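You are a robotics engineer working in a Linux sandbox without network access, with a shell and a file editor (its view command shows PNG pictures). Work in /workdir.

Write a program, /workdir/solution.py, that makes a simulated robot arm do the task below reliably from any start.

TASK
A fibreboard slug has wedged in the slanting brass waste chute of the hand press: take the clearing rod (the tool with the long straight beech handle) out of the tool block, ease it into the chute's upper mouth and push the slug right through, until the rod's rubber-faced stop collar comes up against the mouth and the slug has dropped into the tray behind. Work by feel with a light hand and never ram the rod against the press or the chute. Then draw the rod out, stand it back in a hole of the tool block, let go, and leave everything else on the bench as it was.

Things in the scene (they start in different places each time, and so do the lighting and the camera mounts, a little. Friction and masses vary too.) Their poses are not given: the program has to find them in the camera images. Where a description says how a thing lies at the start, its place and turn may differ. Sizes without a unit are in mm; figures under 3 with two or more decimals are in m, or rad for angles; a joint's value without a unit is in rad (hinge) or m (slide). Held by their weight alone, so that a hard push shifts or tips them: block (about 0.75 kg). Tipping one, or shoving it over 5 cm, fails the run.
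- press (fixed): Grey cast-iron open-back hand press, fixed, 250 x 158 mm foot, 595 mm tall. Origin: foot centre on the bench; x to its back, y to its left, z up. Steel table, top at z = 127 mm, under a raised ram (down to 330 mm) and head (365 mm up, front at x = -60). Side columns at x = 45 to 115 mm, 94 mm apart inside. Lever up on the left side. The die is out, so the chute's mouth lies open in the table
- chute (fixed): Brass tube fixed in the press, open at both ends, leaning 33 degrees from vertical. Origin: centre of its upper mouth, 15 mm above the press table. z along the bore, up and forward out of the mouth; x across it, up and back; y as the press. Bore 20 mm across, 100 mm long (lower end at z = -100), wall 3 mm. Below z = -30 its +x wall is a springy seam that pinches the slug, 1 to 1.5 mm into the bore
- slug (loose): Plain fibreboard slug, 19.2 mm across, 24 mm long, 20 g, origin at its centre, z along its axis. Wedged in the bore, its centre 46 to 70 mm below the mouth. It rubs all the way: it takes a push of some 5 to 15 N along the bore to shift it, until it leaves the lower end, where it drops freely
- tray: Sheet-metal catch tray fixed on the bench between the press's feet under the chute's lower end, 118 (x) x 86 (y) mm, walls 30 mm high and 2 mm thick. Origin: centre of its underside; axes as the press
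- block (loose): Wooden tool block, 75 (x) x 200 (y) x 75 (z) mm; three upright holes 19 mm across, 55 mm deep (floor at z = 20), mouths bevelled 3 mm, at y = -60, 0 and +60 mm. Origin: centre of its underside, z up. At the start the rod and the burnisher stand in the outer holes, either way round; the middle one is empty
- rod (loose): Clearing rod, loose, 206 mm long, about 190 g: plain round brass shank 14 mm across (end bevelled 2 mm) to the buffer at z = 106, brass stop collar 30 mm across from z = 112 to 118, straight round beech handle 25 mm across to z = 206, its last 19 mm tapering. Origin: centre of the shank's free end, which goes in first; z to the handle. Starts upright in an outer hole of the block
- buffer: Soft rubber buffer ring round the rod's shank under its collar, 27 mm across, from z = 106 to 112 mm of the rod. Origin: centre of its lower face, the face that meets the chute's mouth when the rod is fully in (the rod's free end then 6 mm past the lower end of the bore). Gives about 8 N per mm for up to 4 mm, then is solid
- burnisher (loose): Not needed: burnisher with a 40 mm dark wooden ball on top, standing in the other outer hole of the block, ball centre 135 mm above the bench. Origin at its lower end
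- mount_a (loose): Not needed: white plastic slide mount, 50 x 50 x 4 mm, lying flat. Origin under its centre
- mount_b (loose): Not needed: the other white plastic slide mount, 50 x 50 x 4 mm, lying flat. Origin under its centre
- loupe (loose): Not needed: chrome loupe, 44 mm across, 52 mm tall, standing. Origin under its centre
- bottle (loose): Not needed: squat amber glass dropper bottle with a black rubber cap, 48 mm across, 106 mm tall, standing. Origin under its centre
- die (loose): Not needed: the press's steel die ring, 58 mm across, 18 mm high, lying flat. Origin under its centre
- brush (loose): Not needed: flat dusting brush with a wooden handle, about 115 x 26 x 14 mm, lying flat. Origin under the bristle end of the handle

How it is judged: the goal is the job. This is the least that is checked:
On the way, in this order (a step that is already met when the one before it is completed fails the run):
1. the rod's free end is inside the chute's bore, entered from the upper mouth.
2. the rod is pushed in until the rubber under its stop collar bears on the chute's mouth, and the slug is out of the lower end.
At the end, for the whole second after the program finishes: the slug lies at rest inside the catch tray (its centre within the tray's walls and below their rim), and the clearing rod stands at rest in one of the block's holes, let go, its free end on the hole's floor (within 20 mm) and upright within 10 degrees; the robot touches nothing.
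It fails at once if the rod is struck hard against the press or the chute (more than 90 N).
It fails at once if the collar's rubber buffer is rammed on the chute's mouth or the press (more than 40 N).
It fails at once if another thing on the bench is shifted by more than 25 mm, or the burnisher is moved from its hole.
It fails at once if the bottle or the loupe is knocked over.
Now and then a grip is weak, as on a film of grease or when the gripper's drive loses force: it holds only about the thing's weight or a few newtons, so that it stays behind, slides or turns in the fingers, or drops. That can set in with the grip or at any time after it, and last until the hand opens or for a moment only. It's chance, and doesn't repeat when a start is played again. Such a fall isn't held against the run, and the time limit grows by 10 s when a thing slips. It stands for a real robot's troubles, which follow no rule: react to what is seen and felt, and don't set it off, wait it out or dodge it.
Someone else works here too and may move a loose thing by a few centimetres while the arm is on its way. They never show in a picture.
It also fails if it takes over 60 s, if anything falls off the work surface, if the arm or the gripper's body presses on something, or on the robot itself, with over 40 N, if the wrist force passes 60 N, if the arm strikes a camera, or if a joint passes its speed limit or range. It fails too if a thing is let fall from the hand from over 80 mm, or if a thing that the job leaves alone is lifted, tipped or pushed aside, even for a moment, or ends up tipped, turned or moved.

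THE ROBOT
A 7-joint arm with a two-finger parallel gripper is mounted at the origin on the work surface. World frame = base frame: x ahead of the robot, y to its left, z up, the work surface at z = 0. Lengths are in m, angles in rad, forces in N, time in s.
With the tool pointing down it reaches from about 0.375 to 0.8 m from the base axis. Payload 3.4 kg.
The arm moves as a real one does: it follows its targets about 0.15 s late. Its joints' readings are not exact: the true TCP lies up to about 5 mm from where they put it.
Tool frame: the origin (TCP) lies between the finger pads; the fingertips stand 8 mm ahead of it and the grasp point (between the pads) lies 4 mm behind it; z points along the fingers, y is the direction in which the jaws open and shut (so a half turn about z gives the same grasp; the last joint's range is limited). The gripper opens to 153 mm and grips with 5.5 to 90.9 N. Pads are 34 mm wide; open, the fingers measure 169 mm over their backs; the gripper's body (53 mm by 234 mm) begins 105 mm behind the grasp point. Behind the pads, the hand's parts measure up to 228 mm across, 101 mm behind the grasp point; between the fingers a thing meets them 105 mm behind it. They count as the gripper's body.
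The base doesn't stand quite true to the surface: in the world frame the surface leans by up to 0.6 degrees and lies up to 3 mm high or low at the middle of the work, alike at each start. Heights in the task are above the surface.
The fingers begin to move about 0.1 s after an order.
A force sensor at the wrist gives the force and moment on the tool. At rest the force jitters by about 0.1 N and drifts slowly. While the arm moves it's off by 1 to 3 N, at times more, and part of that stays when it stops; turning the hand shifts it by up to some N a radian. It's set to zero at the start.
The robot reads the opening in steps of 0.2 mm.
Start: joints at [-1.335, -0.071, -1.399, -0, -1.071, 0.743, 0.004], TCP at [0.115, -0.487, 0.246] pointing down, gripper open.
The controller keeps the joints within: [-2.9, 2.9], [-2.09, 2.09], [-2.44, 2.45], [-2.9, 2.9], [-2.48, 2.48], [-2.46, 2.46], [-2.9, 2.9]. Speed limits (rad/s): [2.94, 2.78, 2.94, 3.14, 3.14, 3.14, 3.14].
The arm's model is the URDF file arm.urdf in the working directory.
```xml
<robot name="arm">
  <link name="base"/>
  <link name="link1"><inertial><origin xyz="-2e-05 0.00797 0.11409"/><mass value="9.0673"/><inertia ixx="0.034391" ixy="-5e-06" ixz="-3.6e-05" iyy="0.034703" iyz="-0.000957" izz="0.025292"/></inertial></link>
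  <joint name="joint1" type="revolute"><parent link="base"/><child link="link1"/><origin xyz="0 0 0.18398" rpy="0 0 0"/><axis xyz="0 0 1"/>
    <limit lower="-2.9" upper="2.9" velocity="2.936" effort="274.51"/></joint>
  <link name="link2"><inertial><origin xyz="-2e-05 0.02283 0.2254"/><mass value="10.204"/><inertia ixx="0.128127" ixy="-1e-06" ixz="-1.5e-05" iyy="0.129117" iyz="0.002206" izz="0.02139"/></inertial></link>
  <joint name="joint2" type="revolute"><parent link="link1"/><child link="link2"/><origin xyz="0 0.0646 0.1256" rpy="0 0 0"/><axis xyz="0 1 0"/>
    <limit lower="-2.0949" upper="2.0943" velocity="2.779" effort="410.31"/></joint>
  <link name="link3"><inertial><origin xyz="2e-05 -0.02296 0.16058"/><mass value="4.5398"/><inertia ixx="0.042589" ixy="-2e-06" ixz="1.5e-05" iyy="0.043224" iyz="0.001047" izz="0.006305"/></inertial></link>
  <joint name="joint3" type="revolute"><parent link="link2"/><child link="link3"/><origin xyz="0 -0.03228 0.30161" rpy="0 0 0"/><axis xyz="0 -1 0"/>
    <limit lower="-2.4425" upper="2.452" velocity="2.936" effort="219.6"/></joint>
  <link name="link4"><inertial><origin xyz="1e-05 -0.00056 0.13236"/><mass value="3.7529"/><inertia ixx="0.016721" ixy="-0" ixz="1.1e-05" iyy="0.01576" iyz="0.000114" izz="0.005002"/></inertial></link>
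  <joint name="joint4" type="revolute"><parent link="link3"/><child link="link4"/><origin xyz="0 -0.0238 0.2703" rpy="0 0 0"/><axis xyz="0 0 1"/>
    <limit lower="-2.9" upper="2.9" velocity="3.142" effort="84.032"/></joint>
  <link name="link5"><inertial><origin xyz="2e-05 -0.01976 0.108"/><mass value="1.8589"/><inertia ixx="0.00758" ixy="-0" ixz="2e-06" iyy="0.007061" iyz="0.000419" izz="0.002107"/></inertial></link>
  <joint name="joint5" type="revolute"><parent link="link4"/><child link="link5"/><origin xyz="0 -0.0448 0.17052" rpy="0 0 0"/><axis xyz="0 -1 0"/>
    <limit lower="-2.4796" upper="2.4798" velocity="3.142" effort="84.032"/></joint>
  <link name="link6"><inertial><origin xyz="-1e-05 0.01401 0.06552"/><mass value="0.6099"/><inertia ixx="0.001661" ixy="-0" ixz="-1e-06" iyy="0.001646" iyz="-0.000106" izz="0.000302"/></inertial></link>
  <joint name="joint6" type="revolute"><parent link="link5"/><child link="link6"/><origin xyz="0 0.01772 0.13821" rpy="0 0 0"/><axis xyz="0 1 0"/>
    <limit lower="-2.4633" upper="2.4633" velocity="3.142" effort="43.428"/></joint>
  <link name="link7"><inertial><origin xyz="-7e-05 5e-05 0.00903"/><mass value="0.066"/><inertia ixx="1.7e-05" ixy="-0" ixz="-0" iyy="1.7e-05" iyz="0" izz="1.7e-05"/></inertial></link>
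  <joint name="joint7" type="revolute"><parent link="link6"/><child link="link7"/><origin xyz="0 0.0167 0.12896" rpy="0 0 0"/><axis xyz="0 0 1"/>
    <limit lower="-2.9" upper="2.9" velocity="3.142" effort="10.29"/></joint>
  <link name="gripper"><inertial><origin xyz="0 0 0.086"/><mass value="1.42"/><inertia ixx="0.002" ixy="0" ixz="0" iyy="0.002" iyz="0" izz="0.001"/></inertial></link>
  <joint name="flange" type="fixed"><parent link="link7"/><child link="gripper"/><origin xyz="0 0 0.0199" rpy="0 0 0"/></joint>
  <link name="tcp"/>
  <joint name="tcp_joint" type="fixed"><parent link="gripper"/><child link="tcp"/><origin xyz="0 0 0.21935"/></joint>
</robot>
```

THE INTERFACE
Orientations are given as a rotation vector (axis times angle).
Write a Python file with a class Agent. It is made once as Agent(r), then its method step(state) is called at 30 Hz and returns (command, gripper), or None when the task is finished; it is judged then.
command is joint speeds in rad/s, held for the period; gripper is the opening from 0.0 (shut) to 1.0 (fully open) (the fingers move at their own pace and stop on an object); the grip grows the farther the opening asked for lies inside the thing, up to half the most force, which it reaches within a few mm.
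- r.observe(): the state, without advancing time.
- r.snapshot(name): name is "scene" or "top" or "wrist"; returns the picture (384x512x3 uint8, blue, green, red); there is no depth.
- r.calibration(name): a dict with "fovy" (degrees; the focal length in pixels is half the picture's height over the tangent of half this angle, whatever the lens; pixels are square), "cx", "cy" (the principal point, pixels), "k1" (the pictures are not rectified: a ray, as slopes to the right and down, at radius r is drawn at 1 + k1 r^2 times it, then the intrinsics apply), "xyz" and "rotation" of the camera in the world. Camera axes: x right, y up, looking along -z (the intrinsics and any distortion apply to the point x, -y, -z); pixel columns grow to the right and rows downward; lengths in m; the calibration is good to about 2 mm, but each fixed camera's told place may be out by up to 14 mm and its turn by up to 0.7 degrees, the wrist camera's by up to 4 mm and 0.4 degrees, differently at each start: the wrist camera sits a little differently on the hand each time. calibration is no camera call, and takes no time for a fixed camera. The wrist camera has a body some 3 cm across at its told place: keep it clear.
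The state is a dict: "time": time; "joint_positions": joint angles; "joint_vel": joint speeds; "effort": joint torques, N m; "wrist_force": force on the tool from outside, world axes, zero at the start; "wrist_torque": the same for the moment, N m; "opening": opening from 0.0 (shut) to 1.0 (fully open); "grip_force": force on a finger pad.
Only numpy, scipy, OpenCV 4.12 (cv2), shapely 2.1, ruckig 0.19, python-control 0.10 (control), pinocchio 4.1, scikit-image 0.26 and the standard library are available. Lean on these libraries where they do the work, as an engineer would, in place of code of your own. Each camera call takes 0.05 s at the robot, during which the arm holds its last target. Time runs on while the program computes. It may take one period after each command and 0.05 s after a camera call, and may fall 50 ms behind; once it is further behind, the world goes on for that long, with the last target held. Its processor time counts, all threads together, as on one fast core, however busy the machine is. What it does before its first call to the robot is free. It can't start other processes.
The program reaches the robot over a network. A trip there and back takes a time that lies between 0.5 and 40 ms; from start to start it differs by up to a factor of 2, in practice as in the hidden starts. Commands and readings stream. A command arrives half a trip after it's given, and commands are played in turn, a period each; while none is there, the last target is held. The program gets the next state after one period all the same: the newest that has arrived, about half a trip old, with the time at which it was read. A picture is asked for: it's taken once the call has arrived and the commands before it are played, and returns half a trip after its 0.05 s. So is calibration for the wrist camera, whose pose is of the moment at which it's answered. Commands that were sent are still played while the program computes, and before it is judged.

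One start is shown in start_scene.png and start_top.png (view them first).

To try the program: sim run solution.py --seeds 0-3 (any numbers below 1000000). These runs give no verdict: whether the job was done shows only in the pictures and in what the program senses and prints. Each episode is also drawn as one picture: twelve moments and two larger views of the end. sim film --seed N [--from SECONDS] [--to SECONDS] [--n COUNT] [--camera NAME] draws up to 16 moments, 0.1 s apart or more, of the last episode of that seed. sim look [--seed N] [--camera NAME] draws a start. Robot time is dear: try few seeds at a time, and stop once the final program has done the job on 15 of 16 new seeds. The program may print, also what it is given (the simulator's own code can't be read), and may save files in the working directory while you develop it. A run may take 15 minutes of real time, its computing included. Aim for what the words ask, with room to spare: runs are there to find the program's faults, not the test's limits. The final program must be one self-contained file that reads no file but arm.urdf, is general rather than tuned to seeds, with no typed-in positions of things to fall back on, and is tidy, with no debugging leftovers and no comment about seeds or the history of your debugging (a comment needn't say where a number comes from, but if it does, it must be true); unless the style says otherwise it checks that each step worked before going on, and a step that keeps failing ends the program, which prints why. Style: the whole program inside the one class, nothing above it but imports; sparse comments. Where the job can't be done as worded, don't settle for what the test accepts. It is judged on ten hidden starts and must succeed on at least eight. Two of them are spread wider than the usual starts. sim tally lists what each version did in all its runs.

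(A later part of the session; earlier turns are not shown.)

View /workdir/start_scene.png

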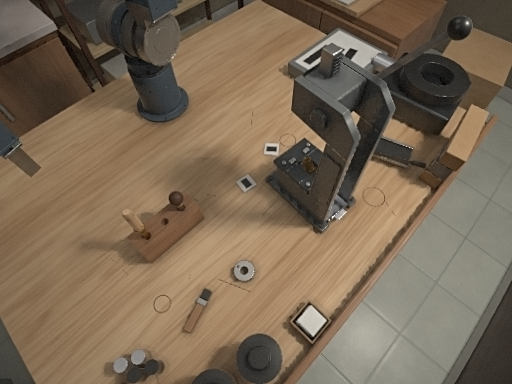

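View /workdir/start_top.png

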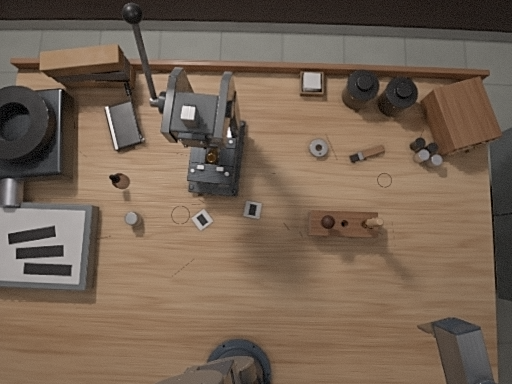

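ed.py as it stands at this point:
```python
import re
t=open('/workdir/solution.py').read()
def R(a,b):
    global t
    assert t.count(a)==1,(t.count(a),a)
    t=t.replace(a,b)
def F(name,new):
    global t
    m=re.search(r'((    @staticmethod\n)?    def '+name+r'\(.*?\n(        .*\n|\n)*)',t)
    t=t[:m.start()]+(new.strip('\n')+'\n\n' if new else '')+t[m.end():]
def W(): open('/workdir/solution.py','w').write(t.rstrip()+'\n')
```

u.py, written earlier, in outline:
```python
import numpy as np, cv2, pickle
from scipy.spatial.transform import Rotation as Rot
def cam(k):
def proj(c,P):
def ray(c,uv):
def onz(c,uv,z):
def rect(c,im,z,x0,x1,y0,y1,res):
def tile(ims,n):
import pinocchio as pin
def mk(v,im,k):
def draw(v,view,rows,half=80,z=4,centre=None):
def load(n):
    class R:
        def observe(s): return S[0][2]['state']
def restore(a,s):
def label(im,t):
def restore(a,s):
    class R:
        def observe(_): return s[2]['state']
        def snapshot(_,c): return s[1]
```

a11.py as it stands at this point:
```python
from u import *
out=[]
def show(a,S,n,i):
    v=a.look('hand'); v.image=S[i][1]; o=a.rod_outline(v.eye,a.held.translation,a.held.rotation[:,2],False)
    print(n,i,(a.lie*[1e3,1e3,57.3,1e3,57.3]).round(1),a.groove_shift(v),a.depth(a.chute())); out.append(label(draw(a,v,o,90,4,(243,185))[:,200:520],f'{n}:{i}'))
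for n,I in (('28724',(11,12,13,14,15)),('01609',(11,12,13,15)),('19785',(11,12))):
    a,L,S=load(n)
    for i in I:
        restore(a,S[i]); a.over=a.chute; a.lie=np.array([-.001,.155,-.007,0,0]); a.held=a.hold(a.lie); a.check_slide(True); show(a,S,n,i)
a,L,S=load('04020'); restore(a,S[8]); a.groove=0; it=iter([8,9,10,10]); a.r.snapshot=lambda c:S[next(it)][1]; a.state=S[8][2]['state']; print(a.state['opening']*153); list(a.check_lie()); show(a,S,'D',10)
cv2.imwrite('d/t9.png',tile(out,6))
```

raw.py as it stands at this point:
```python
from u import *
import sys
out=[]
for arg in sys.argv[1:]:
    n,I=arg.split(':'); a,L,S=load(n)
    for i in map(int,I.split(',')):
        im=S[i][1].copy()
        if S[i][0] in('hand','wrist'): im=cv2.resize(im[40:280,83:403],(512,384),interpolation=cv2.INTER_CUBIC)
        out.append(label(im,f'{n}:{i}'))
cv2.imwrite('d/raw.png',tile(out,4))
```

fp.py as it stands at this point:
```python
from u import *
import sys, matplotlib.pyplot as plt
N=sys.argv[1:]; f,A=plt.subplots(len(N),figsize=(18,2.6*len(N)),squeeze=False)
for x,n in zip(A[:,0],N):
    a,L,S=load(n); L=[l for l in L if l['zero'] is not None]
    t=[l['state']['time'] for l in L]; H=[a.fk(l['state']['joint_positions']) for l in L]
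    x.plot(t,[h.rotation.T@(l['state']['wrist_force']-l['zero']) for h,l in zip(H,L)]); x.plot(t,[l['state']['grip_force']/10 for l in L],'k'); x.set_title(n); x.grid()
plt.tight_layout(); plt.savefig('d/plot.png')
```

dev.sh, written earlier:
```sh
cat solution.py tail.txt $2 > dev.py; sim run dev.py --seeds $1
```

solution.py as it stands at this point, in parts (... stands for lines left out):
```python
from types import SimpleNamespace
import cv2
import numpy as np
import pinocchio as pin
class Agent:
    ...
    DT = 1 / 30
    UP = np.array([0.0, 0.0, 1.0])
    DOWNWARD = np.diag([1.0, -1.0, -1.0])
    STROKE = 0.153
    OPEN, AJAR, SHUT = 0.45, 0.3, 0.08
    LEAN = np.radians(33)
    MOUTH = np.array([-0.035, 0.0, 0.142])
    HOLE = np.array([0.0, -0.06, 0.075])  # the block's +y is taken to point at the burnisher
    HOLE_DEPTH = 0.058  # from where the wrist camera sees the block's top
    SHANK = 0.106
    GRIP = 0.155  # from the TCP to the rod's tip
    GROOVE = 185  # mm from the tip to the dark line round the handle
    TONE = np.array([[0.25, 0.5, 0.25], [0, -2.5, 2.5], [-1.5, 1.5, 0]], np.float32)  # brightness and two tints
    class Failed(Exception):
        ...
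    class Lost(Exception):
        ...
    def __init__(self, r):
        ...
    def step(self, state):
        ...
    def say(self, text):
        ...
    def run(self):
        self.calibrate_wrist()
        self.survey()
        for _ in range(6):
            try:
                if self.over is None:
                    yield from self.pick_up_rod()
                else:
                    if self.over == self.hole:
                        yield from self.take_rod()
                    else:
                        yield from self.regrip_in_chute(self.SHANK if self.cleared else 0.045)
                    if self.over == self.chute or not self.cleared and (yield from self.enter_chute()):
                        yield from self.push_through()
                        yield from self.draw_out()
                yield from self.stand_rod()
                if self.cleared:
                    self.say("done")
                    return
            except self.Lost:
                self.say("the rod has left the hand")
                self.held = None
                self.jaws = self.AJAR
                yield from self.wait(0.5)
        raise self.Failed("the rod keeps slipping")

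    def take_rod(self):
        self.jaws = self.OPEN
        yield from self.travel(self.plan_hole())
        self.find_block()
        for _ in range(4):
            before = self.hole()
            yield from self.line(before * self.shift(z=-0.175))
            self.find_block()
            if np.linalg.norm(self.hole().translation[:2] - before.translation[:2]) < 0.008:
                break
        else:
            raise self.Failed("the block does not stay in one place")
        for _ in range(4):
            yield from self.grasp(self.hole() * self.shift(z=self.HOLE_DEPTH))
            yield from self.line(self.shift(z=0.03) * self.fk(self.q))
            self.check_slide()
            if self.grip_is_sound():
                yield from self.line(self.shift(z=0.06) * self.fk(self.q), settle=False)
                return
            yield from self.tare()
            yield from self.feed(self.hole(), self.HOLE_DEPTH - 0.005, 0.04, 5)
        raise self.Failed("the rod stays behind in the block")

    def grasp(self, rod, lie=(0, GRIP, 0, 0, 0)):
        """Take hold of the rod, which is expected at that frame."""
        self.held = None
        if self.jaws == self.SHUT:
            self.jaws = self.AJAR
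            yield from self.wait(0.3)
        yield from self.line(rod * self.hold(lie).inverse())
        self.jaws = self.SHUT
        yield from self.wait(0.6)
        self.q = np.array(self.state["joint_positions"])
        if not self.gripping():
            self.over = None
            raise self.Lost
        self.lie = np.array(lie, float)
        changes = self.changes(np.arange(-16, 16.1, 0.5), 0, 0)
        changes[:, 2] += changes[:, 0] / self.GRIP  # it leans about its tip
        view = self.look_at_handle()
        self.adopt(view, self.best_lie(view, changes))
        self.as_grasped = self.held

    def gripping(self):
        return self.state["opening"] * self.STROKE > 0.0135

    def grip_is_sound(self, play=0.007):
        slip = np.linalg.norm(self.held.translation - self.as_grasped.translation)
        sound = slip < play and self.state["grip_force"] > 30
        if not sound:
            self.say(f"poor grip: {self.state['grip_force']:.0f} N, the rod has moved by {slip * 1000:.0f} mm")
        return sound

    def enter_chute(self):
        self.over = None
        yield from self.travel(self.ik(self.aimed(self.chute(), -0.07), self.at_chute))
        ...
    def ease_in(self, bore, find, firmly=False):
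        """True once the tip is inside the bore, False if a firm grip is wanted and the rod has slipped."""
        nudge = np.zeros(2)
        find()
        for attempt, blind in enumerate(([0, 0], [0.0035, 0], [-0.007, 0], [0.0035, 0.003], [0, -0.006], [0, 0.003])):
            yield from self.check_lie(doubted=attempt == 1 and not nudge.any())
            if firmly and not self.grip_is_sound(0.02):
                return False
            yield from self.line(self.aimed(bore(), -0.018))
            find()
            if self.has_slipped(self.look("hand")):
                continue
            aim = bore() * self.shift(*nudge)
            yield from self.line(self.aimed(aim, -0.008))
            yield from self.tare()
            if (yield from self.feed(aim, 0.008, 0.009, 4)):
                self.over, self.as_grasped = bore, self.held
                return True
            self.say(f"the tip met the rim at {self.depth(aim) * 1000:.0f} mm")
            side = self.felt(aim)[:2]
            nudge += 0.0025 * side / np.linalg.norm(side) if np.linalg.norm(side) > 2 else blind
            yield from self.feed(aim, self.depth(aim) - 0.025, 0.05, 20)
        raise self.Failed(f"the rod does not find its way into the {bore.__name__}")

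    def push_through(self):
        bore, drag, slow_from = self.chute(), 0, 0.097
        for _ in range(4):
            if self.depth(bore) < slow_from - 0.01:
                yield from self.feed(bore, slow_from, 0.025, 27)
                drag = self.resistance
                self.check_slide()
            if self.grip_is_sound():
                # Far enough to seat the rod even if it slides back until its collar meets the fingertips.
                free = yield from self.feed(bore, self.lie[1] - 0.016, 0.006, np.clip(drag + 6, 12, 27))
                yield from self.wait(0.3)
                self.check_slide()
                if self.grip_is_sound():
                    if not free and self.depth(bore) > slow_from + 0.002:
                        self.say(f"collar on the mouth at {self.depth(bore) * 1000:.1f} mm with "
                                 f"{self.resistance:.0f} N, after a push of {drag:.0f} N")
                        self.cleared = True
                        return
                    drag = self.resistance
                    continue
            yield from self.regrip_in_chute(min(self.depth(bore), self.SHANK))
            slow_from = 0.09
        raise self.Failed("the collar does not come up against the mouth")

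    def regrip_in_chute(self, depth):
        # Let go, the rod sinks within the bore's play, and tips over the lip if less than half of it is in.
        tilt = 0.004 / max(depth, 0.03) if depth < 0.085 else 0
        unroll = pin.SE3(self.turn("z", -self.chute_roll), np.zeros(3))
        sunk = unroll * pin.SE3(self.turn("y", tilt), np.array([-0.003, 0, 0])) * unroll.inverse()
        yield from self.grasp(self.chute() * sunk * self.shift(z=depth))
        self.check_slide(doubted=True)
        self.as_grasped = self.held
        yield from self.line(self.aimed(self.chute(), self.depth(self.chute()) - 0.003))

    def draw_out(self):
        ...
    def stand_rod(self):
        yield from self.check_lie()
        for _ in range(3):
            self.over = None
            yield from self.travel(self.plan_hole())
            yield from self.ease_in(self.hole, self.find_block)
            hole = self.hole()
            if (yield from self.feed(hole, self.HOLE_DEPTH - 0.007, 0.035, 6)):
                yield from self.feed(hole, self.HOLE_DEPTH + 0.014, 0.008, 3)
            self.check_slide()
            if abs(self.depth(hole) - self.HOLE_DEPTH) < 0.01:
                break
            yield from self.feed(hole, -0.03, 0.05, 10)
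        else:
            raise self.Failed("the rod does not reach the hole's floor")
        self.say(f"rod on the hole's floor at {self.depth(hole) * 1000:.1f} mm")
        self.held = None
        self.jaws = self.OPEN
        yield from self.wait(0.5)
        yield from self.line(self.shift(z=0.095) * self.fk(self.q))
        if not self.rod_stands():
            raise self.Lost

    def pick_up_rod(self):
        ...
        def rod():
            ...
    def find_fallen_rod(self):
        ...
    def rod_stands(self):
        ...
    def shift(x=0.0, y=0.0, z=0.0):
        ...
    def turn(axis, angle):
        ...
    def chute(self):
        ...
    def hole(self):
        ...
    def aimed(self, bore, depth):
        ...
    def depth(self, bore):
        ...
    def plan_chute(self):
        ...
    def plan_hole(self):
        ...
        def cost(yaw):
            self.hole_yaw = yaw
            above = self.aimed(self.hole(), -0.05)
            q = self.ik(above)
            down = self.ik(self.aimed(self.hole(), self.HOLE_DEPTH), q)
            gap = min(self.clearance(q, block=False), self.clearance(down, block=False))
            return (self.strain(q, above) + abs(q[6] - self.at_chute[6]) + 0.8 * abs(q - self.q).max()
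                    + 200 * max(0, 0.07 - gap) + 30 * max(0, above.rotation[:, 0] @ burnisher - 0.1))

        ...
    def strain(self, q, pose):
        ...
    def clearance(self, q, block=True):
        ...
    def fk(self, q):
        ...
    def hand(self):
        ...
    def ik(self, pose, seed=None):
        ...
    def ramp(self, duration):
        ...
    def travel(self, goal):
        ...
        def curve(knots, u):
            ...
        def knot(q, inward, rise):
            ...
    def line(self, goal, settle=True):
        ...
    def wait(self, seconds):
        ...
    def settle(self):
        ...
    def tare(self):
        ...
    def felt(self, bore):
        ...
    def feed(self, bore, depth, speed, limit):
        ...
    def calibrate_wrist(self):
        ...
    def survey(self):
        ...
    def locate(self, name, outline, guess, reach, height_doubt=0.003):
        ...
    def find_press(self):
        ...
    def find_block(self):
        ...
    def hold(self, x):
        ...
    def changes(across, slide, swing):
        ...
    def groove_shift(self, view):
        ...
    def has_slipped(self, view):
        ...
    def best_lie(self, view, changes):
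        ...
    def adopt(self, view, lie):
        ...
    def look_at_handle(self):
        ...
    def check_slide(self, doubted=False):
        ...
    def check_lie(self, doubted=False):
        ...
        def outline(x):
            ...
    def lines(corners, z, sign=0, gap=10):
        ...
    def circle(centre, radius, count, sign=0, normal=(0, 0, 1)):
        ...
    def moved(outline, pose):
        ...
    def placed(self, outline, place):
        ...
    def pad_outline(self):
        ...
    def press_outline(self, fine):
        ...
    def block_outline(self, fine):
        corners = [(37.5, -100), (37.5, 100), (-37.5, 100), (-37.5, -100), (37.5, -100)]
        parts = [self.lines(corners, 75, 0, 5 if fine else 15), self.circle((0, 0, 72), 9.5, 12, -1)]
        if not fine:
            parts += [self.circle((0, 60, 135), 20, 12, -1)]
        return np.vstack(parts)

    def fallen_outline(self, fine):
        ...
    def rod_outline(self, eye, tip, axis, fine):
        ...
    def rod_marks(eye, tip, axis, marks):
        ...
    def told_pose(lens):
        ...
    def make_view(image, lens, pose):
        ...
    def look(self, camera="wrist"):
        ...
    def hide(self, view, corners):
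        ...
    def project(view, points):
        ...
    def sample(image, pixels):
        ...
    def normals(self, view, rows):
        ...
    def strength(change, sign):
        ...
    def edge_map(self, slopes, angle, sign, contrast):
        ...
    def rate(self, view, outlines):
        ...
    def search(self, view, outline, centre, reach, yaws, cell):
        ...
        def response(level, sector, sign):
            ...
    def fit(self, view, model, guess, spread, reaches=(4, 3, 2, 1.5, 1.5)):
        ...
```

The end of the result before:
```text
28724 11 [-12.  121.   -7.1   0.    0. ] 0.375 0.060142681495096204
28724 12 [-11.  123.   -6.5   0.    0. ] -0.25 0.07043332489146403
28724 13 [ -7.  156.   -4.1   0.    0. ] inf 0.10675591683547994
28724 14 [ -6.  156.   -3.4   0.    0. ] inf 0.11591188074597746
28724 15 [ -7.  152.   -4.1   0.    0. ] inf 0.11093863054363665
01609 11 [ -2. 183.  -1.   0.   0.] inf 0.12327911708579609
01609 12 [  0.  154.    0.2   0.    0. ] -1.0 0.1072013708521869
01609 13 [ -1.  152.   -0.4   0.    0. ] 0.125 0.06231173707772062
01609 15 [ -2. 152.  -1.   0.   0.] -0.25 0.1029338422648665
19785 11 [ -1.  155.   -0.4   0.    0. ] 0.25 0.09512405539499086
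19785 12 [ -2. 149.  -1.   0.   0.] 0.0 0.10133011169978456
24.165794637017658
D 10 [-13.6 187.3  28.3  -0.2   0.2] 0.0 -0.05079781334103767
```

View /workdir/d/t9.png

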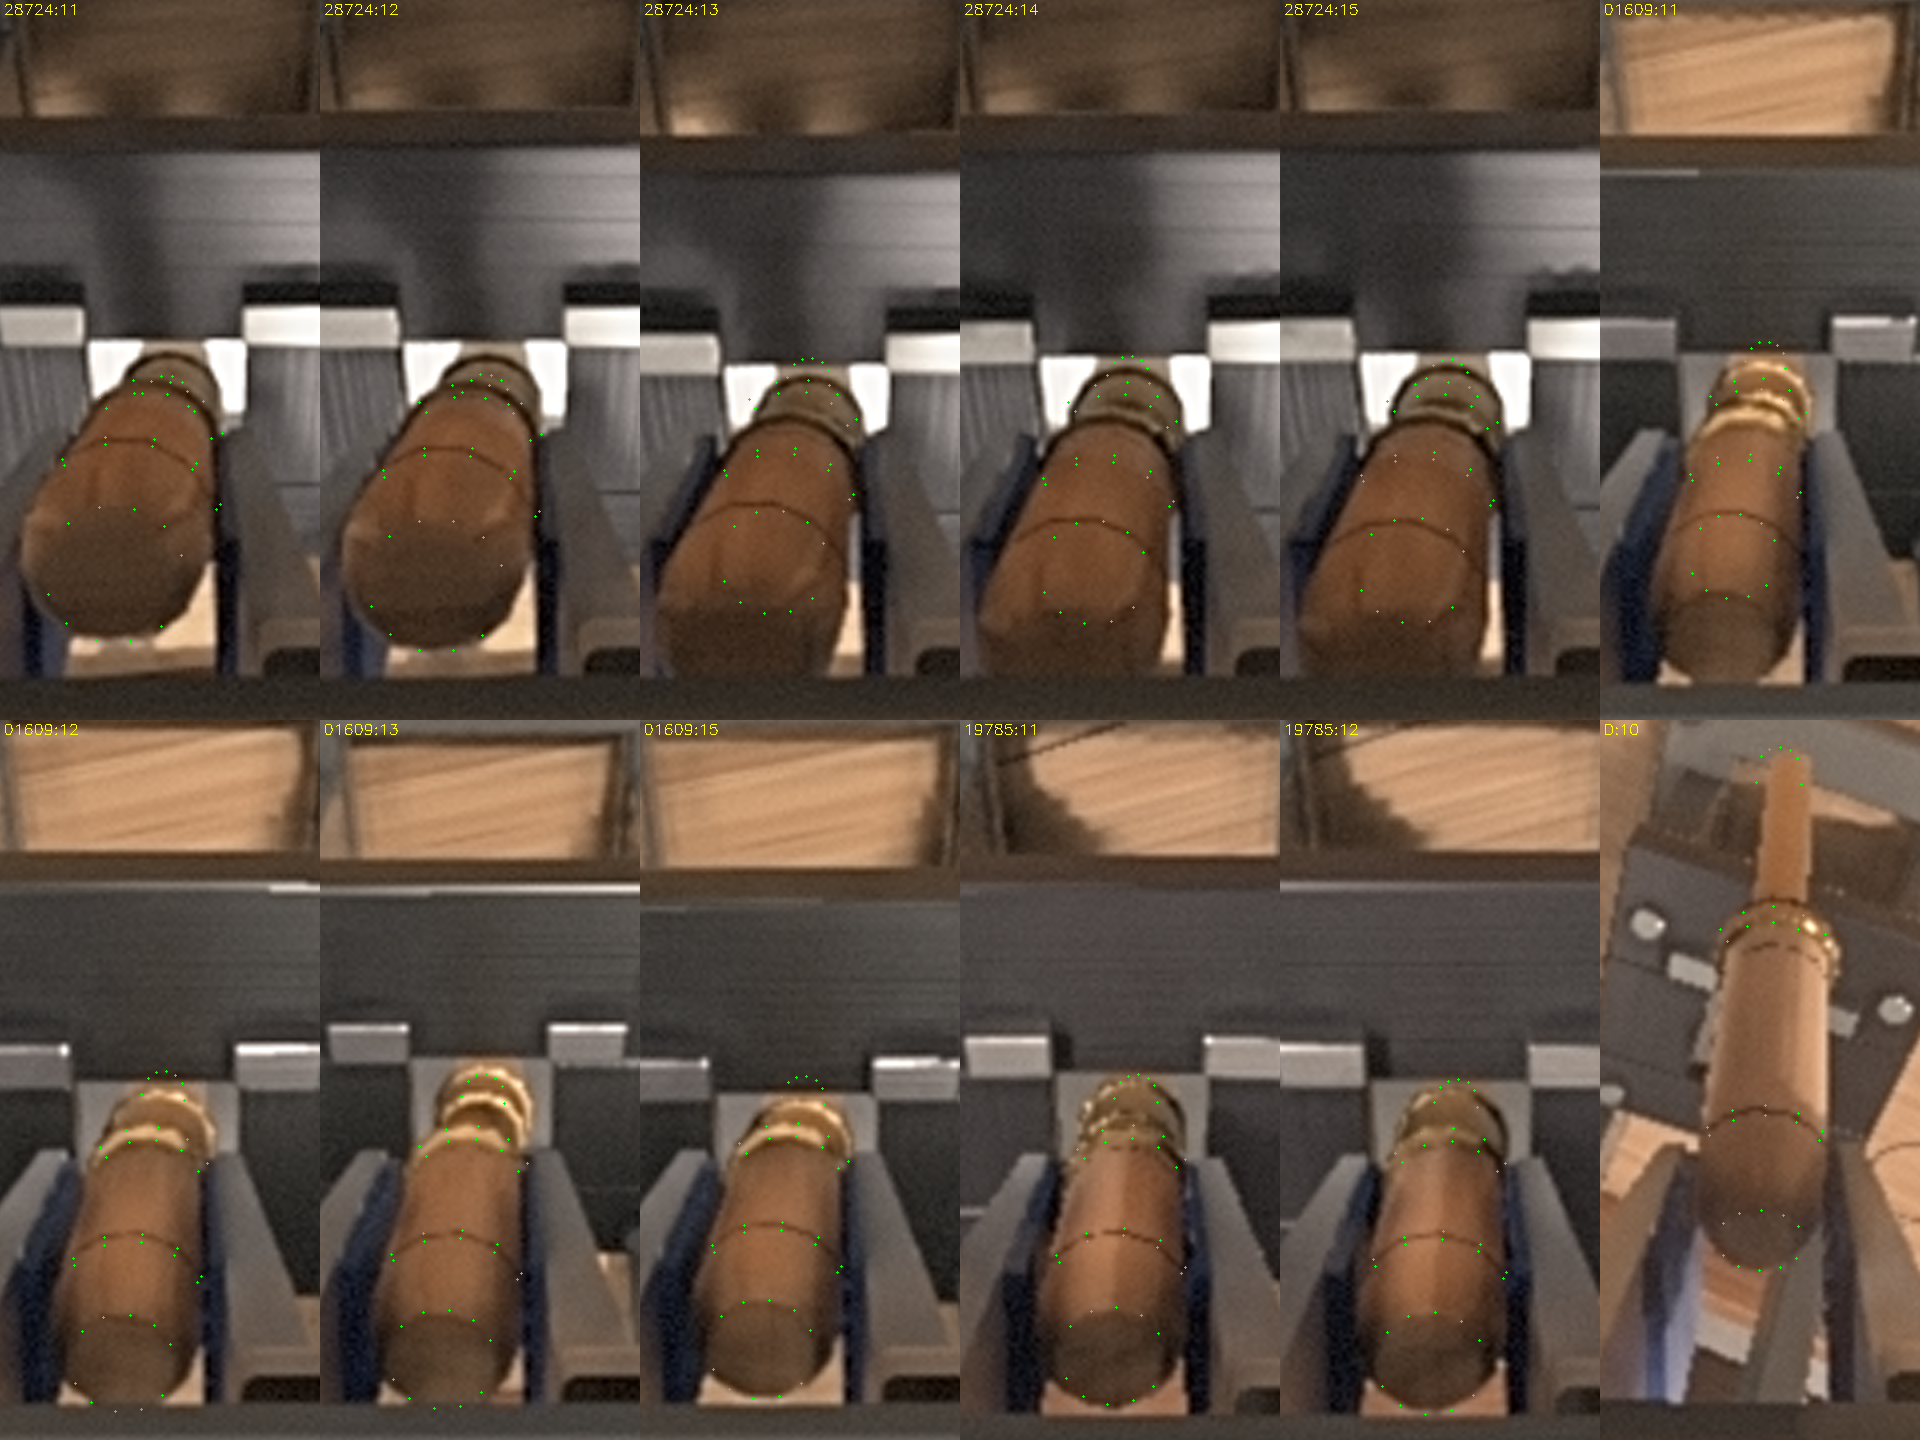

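```bash
cd /workdir; python - <<'E'
from ed import *
R('''        scores = self.rate(view, self.rod_outline(view.eye, tip[keep], axis[keep], False)) - doubt[keep]
''','''        tip, axis = tip[keep], axis[keep]
        groove = self.groove_pixels(view, tip, axis, 9)
        shade = np.log(view.light).mean(2)
        line = np.minimum(np.roll(shade, 2, 0), np.roll(shade, -2, 0)) - shade
        line = np.where(view.clear, cv2.dilate(np.clip(line / 0.06, 0, 1), np.ones((3, 1))), 0.5)
        scores = (self.rate(view, self.rod_outline(view.eye, tip, axis, False, shank)) - doubt[keep]
                  + self.GW * self.sample(line, groove).mean(1))
''')
R("def best_lie(self, view, changes)","def best_lie(self, view, changes, shank=False)")
R("np.arange(-9, 10)), swung]))","np.arange(-9, 10)), swung]), True)")
R("else 0.12))","else 0.112))")
F('groove_shift','''
    GW = 0.25

    def groove_pixels(self, view, tip, axis, count):
        marks = [(self.GROOVE, 12.5, angle, 0, 0) for angle in np.linspace(-0.9, 0.9, count)]
        return self.project(view, self.rod_marks(view.eye, tip, axis, marks)[..., :3])

    def groove_shift(self, view):
        """How many pixels the handle's dark groove is from where it should be; infinite if it is not near."""
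        arc = self.groove_pixels(view, self.held.translation, self.held.rotation[:, 2], 25)
        steps = np.arange(-6, 6.01, 0.125)
        shade = np.log(self.sample(view.light, arc[:, None] + steps[:, None] * [0, 1])).mean((0, 2))
        darkness = (shade[:-32] + shade[32:]) / 2 - shade[16:-16]
        return steps[16 + darkness.argmax()] if darkness.max() > 0.03 else np.inf
''')
R("tip, axis, fine):","tip, axis, fine, shank=True):")
R("return self.rod_marks(eye, tip, axis, marks)","return self.rod_marks(eye, tip, axis, [mark for mark in marks if shank or mark[0] > 106])")
W()
E
cat > a12.py <<'E'
from u import *
for gw,mask in ((0,1),(.15,1),(.3,1),(.15,0),(.3,0)):
  E=[]
  for n in '88660 98710 39805 01609 19785 11565 28724'.split():
    a,L,S=load(n); a.GW=gw
    if not mask: a.look_at_handle=lambda:a.look('hand')
    for i,s in enumerate(S):
        if s[0]=='hand' and s[2]['overn']=='chute' and s[2]['held'] is not None:
            restore(a,s); a.over=a.chute; a.lie=np.array([-.001,.155,-.007,0,0]); a.held=a.hold(a.lie)
            if a.depth(a.chute())>.03: a.check_slide(True); E.append(round(a.lie[1]*1e3))
  print(gw,mask,E)
E
python a12.py; python a11.py | tail -1
```

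```text
0 1 [151, 156, 154, 161, 155, 144, 156, 156, 142, 152, 151, 152, 152, 152, 155, 149, 149, 161, 149, 149, 121, 119, 156, 152]
0.15 1 [151, 157, 154, 161, 155, 152, 156, 151, 142, 152, 151, 152, 152, 152, 145, 149, 149, 161, 152, 149, 119, 119, 142, 139]
0.3 1 [151, 154, 154, 161, 155, 152, 156, 151, 142, 152, 151, 152, 152, 152, 145, 149, 149, 161, 152, 149, 119, 119, 142, 139]
0.15 0 [151, 150, 154, 161, 155, 154, 156, 151, 156, 148, 152, 152, 152, 152, 145, 149, 146, 161, 149, 153, 121, 207, 207, 207]
0.3 0 [151, 154, 154, 161, 155, 154, 156, 151, 156, 152, 152, 152, 152, 152, 145, 149, 146, 161, 158, 153, 184, 212, 207, 200]
D 10 [-13.6 187.3  28.3  -0.2   0.2] 0.0 -0.05079781334103767
```

```bash
cd /workdir; python - <<'E'
from ed import *
R("    GW = 0.25\n\n",""); R("self.GW","0.2")
R("2 * abs(changes[:, 0]) + np.tanh(abs(changes[:, 1:3]) / [0.015, 0.1]) @ [0.02, 0.02]","np.tanh(abs(changes[:, :3]) / [0.005, 0.015, 0.1]) @ [0.04, 0.02, 0.02]")
R('''        self.check_slide(doubted=True)
        self.as_grasped = self.held
''','')
R("def check_slide(self, doubted=False)","def check_slide(self)"); R("if doubted or self.has_slipped(view):","if self.has_slipped(view):")
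R("bore, drag, slow_from = self.chute(), 0, 0.097","bore, drag, speed, slow_from = self.chute(), 0, 0.025, 0.097")
R("slow_from, 0.025, 27)","slow_from, speed, 21)")
R("            slow_from = 0.09\n","            speed, slow_from = 0.018, 0.09  # the depth is less certain now\n")
R('''                        self.cleared = True
''','''                        self.cleared = True
                        # The stop tells the rod's reach better than the camera does.
                        self.adopt(self.look("hand"), self.lie + [0, self.SHANK + 0.001 - self.depth(bore), 0, 0, 0])
                        self.as_grasped = self.held
''')
W()
E
cat > peek.txt <<'E'
_C = Agent
class Agent(_C):
    def run(s):
        yield from super().run()
        if s.state['time'] > 50: return
        Y = s.turn('z', s.press[3]); q = s.at_chute
        s.jaws = .9
        T = pin.SE3(Y @ s.turn('y', -.45) @ s.DOWNWARD @ s.turn('z', s.chute_roll), s.press[:3] + Y @ [-.09, 0, .26])
        yield from s.travel(s.at_chute)
        for y in (0, .05, -.05):
            yield from s.line(T * s.shift(y=y)); s.look()
E
cat inj.txt peek.txt > inj2.txt; sh dev.sh 6,7,9,11 inj2.txt
```

```text
seed 6: ran (42.11 s, 0.48 s of it while the program computed)
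  peaks (forces smoothed over 0.04 s; joint_speed as a share of its limit): {'wrist_N': 12.75, 'joint_speed': 0.74}
  printed:
    log 21380
       search [ 0.641  0.048  0.    -0.07 ] 0.46
       search [ 0.458 -0.15   0.     0.209] 0.56
      2.9 s     block 3 [461.0, -148.7, 0.8, 13.3] r0.56 s0.66
      4.0 s     block 4 [461.0, -148.7, 1.5, 13.3] r0.57 s0.65
      5.8 s     adopt 5 [-1.0, 155.0, -0.4, 0.0, 0.0] r0.34 g-0.6
       INJECT A 5.8
       WEAK True 5.9 2.2
      6.8 s     adopt 6 [-1.0, 183.0, -0.4, 0.0, 0.0] r0.38 g-0.8
      6.8 s  poor grip: 0 N, the rod has moved by 28 mm
       WEAK False 7.1 0.0
      9.0 s     adopt 7 [0.0, 155.0, 0.0, 0.0, 0.0] r0.31 g-0.9
     12.8 s     press 9 [650.2, 47.5, 2.8, -4.5] r0.65 s0.91
     14.2 s     press 11 [649.5, 48.2, 3.2, -4.4] r0.67 s0.91
     22.9 s  collar on the mouth at 107.9 mm with 13 N, after a push of 7 N
     23.0 s     adopt 15 [0.0, 154.2, 0.0, 0.0, 0.0] r0.67 g-0.8
     26.9 s     block 18 [460.5, -149.0, 1.5, 13.0] r0.57 s0.78
     27.9 s     block 20 [460.7, -148.6, 1.5, 12.9] r0.55 s0.72
     32.9 s  rod on the hole's floor at 57.5 mm
       stands 0.38
     34.8 s  done
seed 7: ran (30.27 s, 0.41 s of it while the program computed)
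  peaks (forces smoothed over 0.04 s; joint_speed as a share of its limit): {'wrist_N': 26.29, 'joint_speed': 0.75}
  printed:
    log 28724
       search [ 0.656  0.099  0.    -0.14 ] 0.51
       search [ 0.518 -0.378  0.     0.07 ] 0.58
      2.7 s     block 3 [514.0, -380.1, 0.8, 2.7] r0.58 s0.76
      3.7 s     block 4 [514.0, -379.8, 0.9, 2.7] r0.59 s0.80
      5.6 s     adopt 5 [-1.0, 155.0, -0.4, 0.0, 0.0] r0.36 g-0.6
       WEAK True 5.6 4.4
      6.5 s     adopt 6 [-1.0, 183.0, -0.4, 0.0, 0.0] r0.40 g-0.4
      6.5 s  poor grip: 4 N, the rod has moved by 28 mm
       WEAK False 6.8 4.3
      8.6 s     adopt 7 [-0.5, 155.0, -0.2, 0.0, 0.0] r0.32 g0.4
       WEAK True 10.6 34.0
       WEAK False 10.7 45.5
     13.2 s     press 9 [666.5, 95.2, 2.5, -9.5] r0.59 s0.87
     14.5 s     press 11 [665.8, 95.6, 2.9, -9.4] r0.58 s0.84
       INJECT B 19.0
       WEAK True 19.1 2.0
     20.8 s     adopt 13 [-12.5, 115.0, -7.5, 0.0, 0.0] r0.36 g-0.4
     20.8 s  poor grip: 3 N, the rod has moved by 41 mm
       WEAK False 20.8 2.8
     22.9 s     adopt 14 [-6.0, 155.0, -2.2, 0.0, 0.0] r0.40 g0.1
     28.9 s  stopped: the collar does not come up against the mouth
seed 9: ran (32.01 s, 0.68 s of it while the program computed)
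  peaks (forces smoothed over 0.04 s; joint_speed as a share of its limit): {'wrist_N': 13.23, 'joint_speed': 0.75}
  printed:
    log 04020
       search [0.71  0.069 0.    0.14 ] 0.57
       search [ 0.533 -0.234  0.     3.351] 0.57
      3.0 s     block 3 [518.0, -243.3, 4.4, 193.0] r0.49 s0.76
      4.0 s     block 4 [518.1, -243.3, 4.4, 193.0] r0.44 s0.64
      6.0 s     adopt 5 [0.5, 155.0, 0.2, 0.0, 0.0] r0.34 g0.0
       INJECT D 8.6
       WEAK True 8.8 2.2
       WEAK False 9.4 45.1
      9.5 s     press 7 [698.2, 63.2, 2.6, 9.4] r0.52 s0.73
     11.1 s     adopt 10 [-7.6, 196.6, 28.4, -0.3, 0.2] r0.51 g0.1
     11.6 s  poor grip: 45 N, the rod has moved by 103 mm
     13.3 s     block 12 [516.8, -243.6, 4.3, 193.0] r0.54 s0.74
     14.4 s     block 14 [516.4, -243.5, 4.1, 193.1] r0.53 s0.71
     19.6 s     block 17 [516.5, -243.5, 4.0, 192.9] r0.55 s0.76
     20.7 s     block 19 [516.6, -243.4, 3.8, 193.1] r0.52 s0.75
     25.9 s     block 22 [516.5, -243.6, 3.7, 193.0] r0.55 s0.75
     26.9 s     block 24 [516.7, -243.5, 3.5, 193.0] r0.53 s0.74
     30.7 s  stopped: the rod does not reach the hole's floor
seed 11: ran (29.07 s, 0.59 s of it while the program computed)
  peaks (forces smoothed over 0.04 s; joint_speed as a share of its limit): {'wrist_N': 15.43, 'joint_speed': 0.75}
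  printed:
    log 19785
       search [ 0.674 -0.03   0.    -0.279] 0.48
       search [ 0.419 -0.426  0.     0.209] 0.6
      2.9 s     block 3 [430.7, -428.1, 0.1, 13.1] r0.62 s0.73
      3.8 s     block 4 [430.8, -428.1, 0.4, 13.1] r0.63 s0.75
      5.7 s     adopt 5 [-1.0, 155.0, -0.4, 0.0, 0.0] r0.37 g0.1
     10.1 s     press 7 [694.0, -34.1, 3.3, -16.2] r0.60 s0.95
     11.5 s     press 9 [693.1, -33.8, 3.7, -16.2] r0.65 s0.93
     20.1 s  collar on the mouth at 107.4 mm with 15 N, after a push of 9 N
     20.1 s     adopt 13 [-1.0, 154.6, -0.4, 0.0, 0.0] r0.65 g0.5
       INJECT F 23.4
       WEAK True 23.6 2.3
     24.2 s  the rod has left the hand
       WEAK False 24.2 0.0
       search [ 0.519 -0.666  0.     4.468] 0.54
     27.5 s  stopped: the rod has fallen where the hand cannot reach it
seed 6 drawn, picture: /workdir/pics/film_32_6.png
seed 7 drawn, picture: /workdir/pics/film_32_7.png
seed 9 drawn, picture: /workdir/pics/film_32_9.png
seed 11 drawn, picture: /workdir/pics/film_32_11.png
4 run
```

```bash
cd /workdir; python raw.py 21380:-4,-3,-2 28724:13,14,15,16,-2 04020:14,15,16 19785:-1;  python fp.py 28724 04020; python -c "
from u import *
for n,b,t0 in (('28724','chute',22.5),('04020','hole',15)):
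  a,L,S=load(n)
  for l in L[::8]:
    if t0<l['state']['time']<t0+6.5 and l['held'] is not None:
      restore(a,(0,0,l,0)); B=getattr(a,b)(); print(round(l['state']['time'],1),1e3*B.actInv(a.hand()*a.held).translation.round(4),a.felt(B).round(1))
"
```

View /workdir/d/raw.png

```text
23.1 [ 1.1  0.1 53.3] [ 2.2 -1.3 -0.9]
23.3 [-0.9 -0.1 53. ] [ 0.5 -0.3  1.1]
23.6 [-0.3  1.1 51.2] [ 0.7  0.1 -0.6]
23.9 [ 0.3  0.7 50.4] [ 0.2 -0.   0.1]
24.1 [-1.2  0.3 50.6] [0.1 0.1 0.1]
24.4 [-0.4 -0.4 52.3] [ 0.1  0.4 -0.1]
24.6 [ 0.2 -0.3 57.1] [-0.2 -0.  -6.5]
24.9 [ 0.2 -0.3 62.1] [ 0.2 -0.3 -5.9]
25.2 [-0.  -0.2 67.1] [-0.2 -0.5 -6.7]
25.4 [ 0.  -0.2 71.9] [ 0.8 -0.5 -6.4]
25.7 [-0.1 -0.2 76.7] [-0.1 -0.7 -5.3]
26.0 [-0.5  0.2 81.8] [-0.1 -0.4  0.1]
26.2 [-0.3  0.1 86.5] [-0.3  0.3  0. ]
26.6 [ 0.2 -0.1 89.6] [ -1.9   1.1 -12.5]
26.8 [ 0.3 -0.1 89.5] [ -2.9   1.  -11.8]
27.1 [ 0.4 -0.1 89.4] [ -2.5   0.9 -10.8]
27.4 [ 0.2 -0.1 90.2] [ -2.1   1.6 -17. ]
27.7 [ 0.3 -0.  90.5] [ -3.6   1.2 -18.4]
28.0 [ 0.4 -0.  89.9] [ -3.5   0.7 -15.1]
28.3 [ 0.3 -0.2 90.4] [ -2.5   2.  -18.6]
28.5 [ 0.2 -0.2 91.6] [ -3.4   2.3 -26.9]
28.8 [ 0.5 -0.1 90.5] [ -3.6  -0.1 -18.8]
Traceback (most recent call last):
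  File "<string>", line 7, in <module>
    restore(a,(0,0,l,0)); B=getattr(a,b)(); print(round(l['state']['time'],1),1e3*B.actInv(a.hand()*a.held).translation.round(4),a.felt(B).round(1))
                                                                                                                                 ~~~~~~^^^
  File "/workdir/solution.py", line 469, in felt
    return bore.rotation.T @ (self.state["wrist_force"] - self.zero)
                              ~~~~~~~~~~~~~~~~~~~~~~~~~~^~~~~~~~~~~
TypeError: unsupported operand type(s) for -: 'float' and 'NoneType'
```

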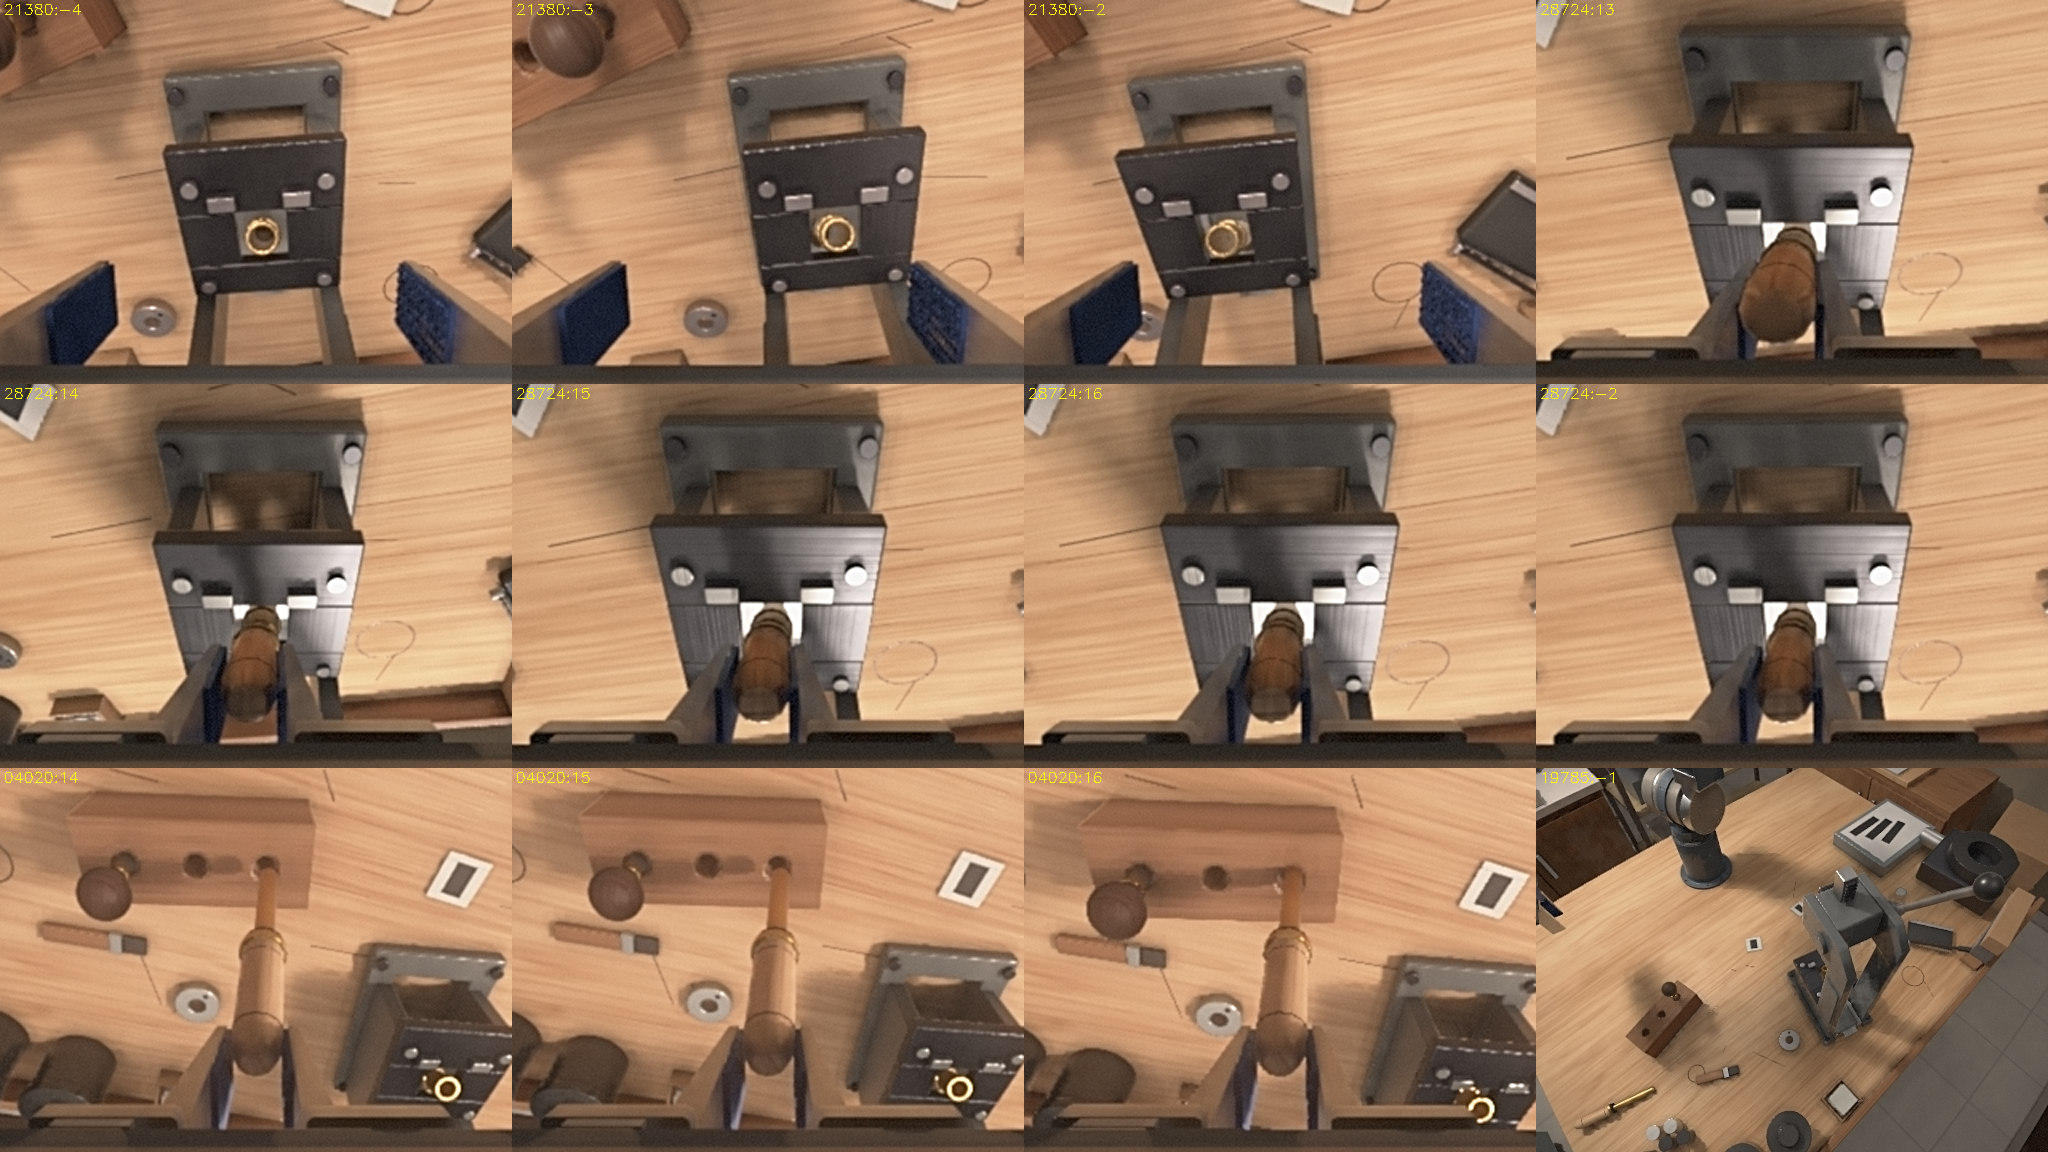

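```bash
cd /workdir; cat > a13.py <<'E'
from u import *
for n in '04020 39805 21380 19785 88660 01609 0'.split():
    a,L,S=load(n); r=[]
    for i,s in enumerate(S):
        if s[0]=='wrist' and s[2]['block'] is not None:
            restore(a,s)
            if np.linalg.norm((a.hand().translation-a.hole().translation)[:2])<.04 and a.hand().translation[2]>.23:
                a.block=a.block*[1,1,0,1]; a.block=a.locate('b',a.block_outline,a.block,.07); r.append((a.hole().translation*1e3).round(1))
    print(n,*r[:6])
E
python a13.py; python - <<'E'
from ed import *
R("else 0.112))","else 0.124))")
R('''        self.lie = np.array(lie, float)
        changes = self.changes(np.arange(-16, 16.1, 0.5), 0, 0)
        changes[:, 2] += changes[:, 0] / self.GRIP  # it leans about its tip
        view = self.look_at_handle()
        self.adopt(view, self.best_lie(view, changes))
        self.as_grasped = self.held
''','''        self.check_lean(np.array(lie, float))
''')
R('''    def check_slide(''','''    def check_lean(self, lie):
        """Start afresh from a lie whose tip is known, and see how the rod leans about that tip."""
        self.lie = lie
        changes = self.changes(np.arange(-16, 16.1, 0.5), 0, 0)
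        changes[:, 2] = changes[:, 0] / self.GRIP
        view = self.look_at_handle()
        self.adopt(view, self.best_lie(view, changes))
        self.as_grasped = self.held

    def check_slide(''')
F('push_through','''
    def push_through(self):
        bore, drag, speed, slow_from = self.chute(), 0, 0.025, 0.097
        for _ in range(4):
            stopped = False
            if self.depth(bore) < slow_from - 0.01:
                yield from self.feed(bore, slow_from, speed, 21)
                drag = max(drag, self.resistance)
                self.check_slide()
            if self.grip_is_sound():
                # Far enough to seat the rod even if it slides back until its collar meets the fingertips.
                stopped = not (yield from self.feed(bore, self.lie[1] - 0.016, 0.006, np.clip(drag + 6, 12, 26)))
                yield from self.wait(0.3)
                self.check_slide()
            if not self.grip_is_sound():
                yield from self.regrip_in_chute(min(self.depth(bore), self.SHANK))
                drag, speed, slow_from = max(drag, 14), 0.018, 0.082  # drag and depth are less certain now
            elif stopped and self.depth(bore) > slow_from:
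                break
            else:
                drag = self.resistance
        else:
            raise self.Failed("the collar does not come up against the mouth")
        self.say(f"collar on the mouth at {self.depth(bore) * 1000:.1f} mm with {self.resistance:.0f} N")
        self.cleared = True
        # The stop tells the rod's reach better than the camera does.
        short = self.SHANK + 0.001 - self.depth(bore)
        if abs(short) > 0.004:
            self.check_lean(self.lie + [0, short, 0, 0, 0])
''')
F('grip_is_sound','''
    def grip_is_sound(self, play=0.007):
        slip = np.linalg.norm(self.held.translation - self.as_grasped.translation)
        return slip < play and self.state["grip_force"] > 30
''')
R('''        if self.jaws == self.SHUT:
''','''        if self.jaws == self.SHUT:
            self.say(f"poor grip ({self.state['grip_force']:.0f} N): gripping afresh")
''')
R('''                return False
            yield from self.line(self.aimed(bore(), -0.018))''','''                self.say(f"poor grip ({self.state['grip_force']:.0f} N): back to the block to grip afresh")
                return False
            yield from self.line(self.aimed(bore(), -0.018))''')
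R("self.HOLE_DEPTH + 0.014, 0.008","self.HOLE_DEPTH + 0.02, 0.008")
R("self.HOLE_DEPTH - 0.007, 0.035, 6","self.HOLE_DEPTH - 0.009, 0.03, 6")
R("self.HOLE_DEPTH) < 0.01:","self.HOLE_DEPTH) < 0.016:")
R('''        if not fine:
            parts += [self.circle((0, 60, 135), 20, 12, -1)]
        return''','''        if fine:
            eye = (self.hand().act(self.mount.translation) - self.block[:3]) @ self.turn("z", self.block[3])
            for side in zip(corners, corners[1:]):
                middle = np.mean(side, 0) / 1000
                if (eye[:2] - middle) @ middle > 0:
                    parts += [self.lines(side, -3, 0, 5)]
        else:
            parts += [self.circle((0, 60, 135), 20, 12, -1)]
        return''')
R("+ 200 * max(0, 0.07 - gap) + 30 * max(0, above.rotation[:, 0] @ burnisher - 0.1))","+ 200 * max(0, 0.07 - gap) + hidden + 30 * max(0, hidden - 0.1))")
R("            return (self.strain(q, above) + abs","            hidden = above.rotation[:, 0] @ burnisher\n            return (self.strain(q, above) + abs")
W()
E
python a13.py
sed -i "s/s.turn('y', -.45)/s.turn('y', -.8)/; s/\[-.09, 0, .26\]/[-.16, 0, .195]/; s/for y in (0, .05, -.05)/for y in (0, -.012, -.024)/; s/s.shift(y=y)/s.shift(x=y)/" peek.txt
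sed -i "s/^PLAN = .*/PLAN = {'21380': 'K', '28724': 'B', '39805': 'G', '04020': 'D', '01609': 'H', '19785': 'K'}/; s/J=free and far > .1)/K=free and far > .13)/; s/dict(C=.0248,/dict(K=.03, C=.0248,/; s/k in 'DF'/k in 'DFK'/" inj.txt; cat inj.txt peek.txt > inj2.txt
```

```text
04020 [ 504.5 -184.8   79.4] [ 504.7 -184.7   77.6] [ 504.3 -184.6   75.3] [ 504.2 -184.5   75.5] [ 504.3 -184.6   75. ] [ 504.1 -184.5   75.6]
39805 [ 366.1 -293.2   76.2] [ 366.1 -293.2   76.1] [ 364.9 -291.9   74.6] [ 364.5 -291.9   74.6] [ 364.8 -292.    74.8] [ 364.8 -291.8   74.7]
21380 [ 474.8 -207.1   75.8] [ 474.8 -207.1   76.5] [ 473.7 -206.4   72.3] [ 473.8 -206.2   72.2] [ 474.6 -207.2   76.1]
19785 [ 444.3 -486.6   75.1] [ 444.4 -486.5   75.3]
88660 [ 402.8 -287.    75. ] [ 403.3 -286.9   75.2] [ 402.8 -287.1   75.5] [ 403.3 -286.8   75.4] [ 403.  -286.9   75.3]
01609 [ 539.2 -307.3   74.9] [ 539.3 -307.1   75.1] [ 538.7 -307.7   75.3] [ 538.3 -307.1   74. ] [ 538.2 -307.8   75.8]
0 [ 427.5 -316.3   76.1] [ 427.7 -316.2   75.6] [ 427.3 -316.3   75.6] [ 427.5 -316.4   75.2] [ 427.2 -316.1   75.7] [ 427.5 -316.2   75. ]
04020 [ 506.  -184.3   75.6] [ 505.1 -184.6   77.1] [ 504.2 -184.7   75.5] [ 504.6 -184.2   74.6] [ 504.1 -184.7   75.3] [ 504.5 -184.3   74.7]
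39805 [ 366.1 -293.2   76.2] [ 366.2 -293.1   76.1] [ 365.5 -292.1   74. ] [ 365.5 -292.2   73.9] [ 365.5 -292.1   74.4] [ 365.5 -292.    74.2]
21380 [ 474.8 -207.1   75.8] [ 474.8 -207.1   76.5] [ 473.7 -206.4   72.3] [ 473.8 -206.2   72.2] [ 474.6 -207.2   76.1]
19785 [ 444.3 -486.6   75.1] [ 444.4 -486.5   75.3]
88660 [ 403.1 -287.    75.4] [ 403.2 -286.9   75.1] [ 402.8 -287.1   75.8] [ 403.1 -286.9   75.4] [ 403.  -287.    75.3]
01609 [ 539.2 -307.3   74.9] [ 539.3 -307.1   75.1] [ 538.7 -307.7   75.3] [ 538.3 -307.1   74. ] [ 538.2 -307.8   75.8]
0 [ 427.5 -316.3   76.1] [ 427.8 -316.2   75.6] [ 427.3 -316.3   75.6] [ 431.1 -316.6   76.1] [ 427.5 -316.1   75.5] [ 427.4 -316.2   75.2]
```

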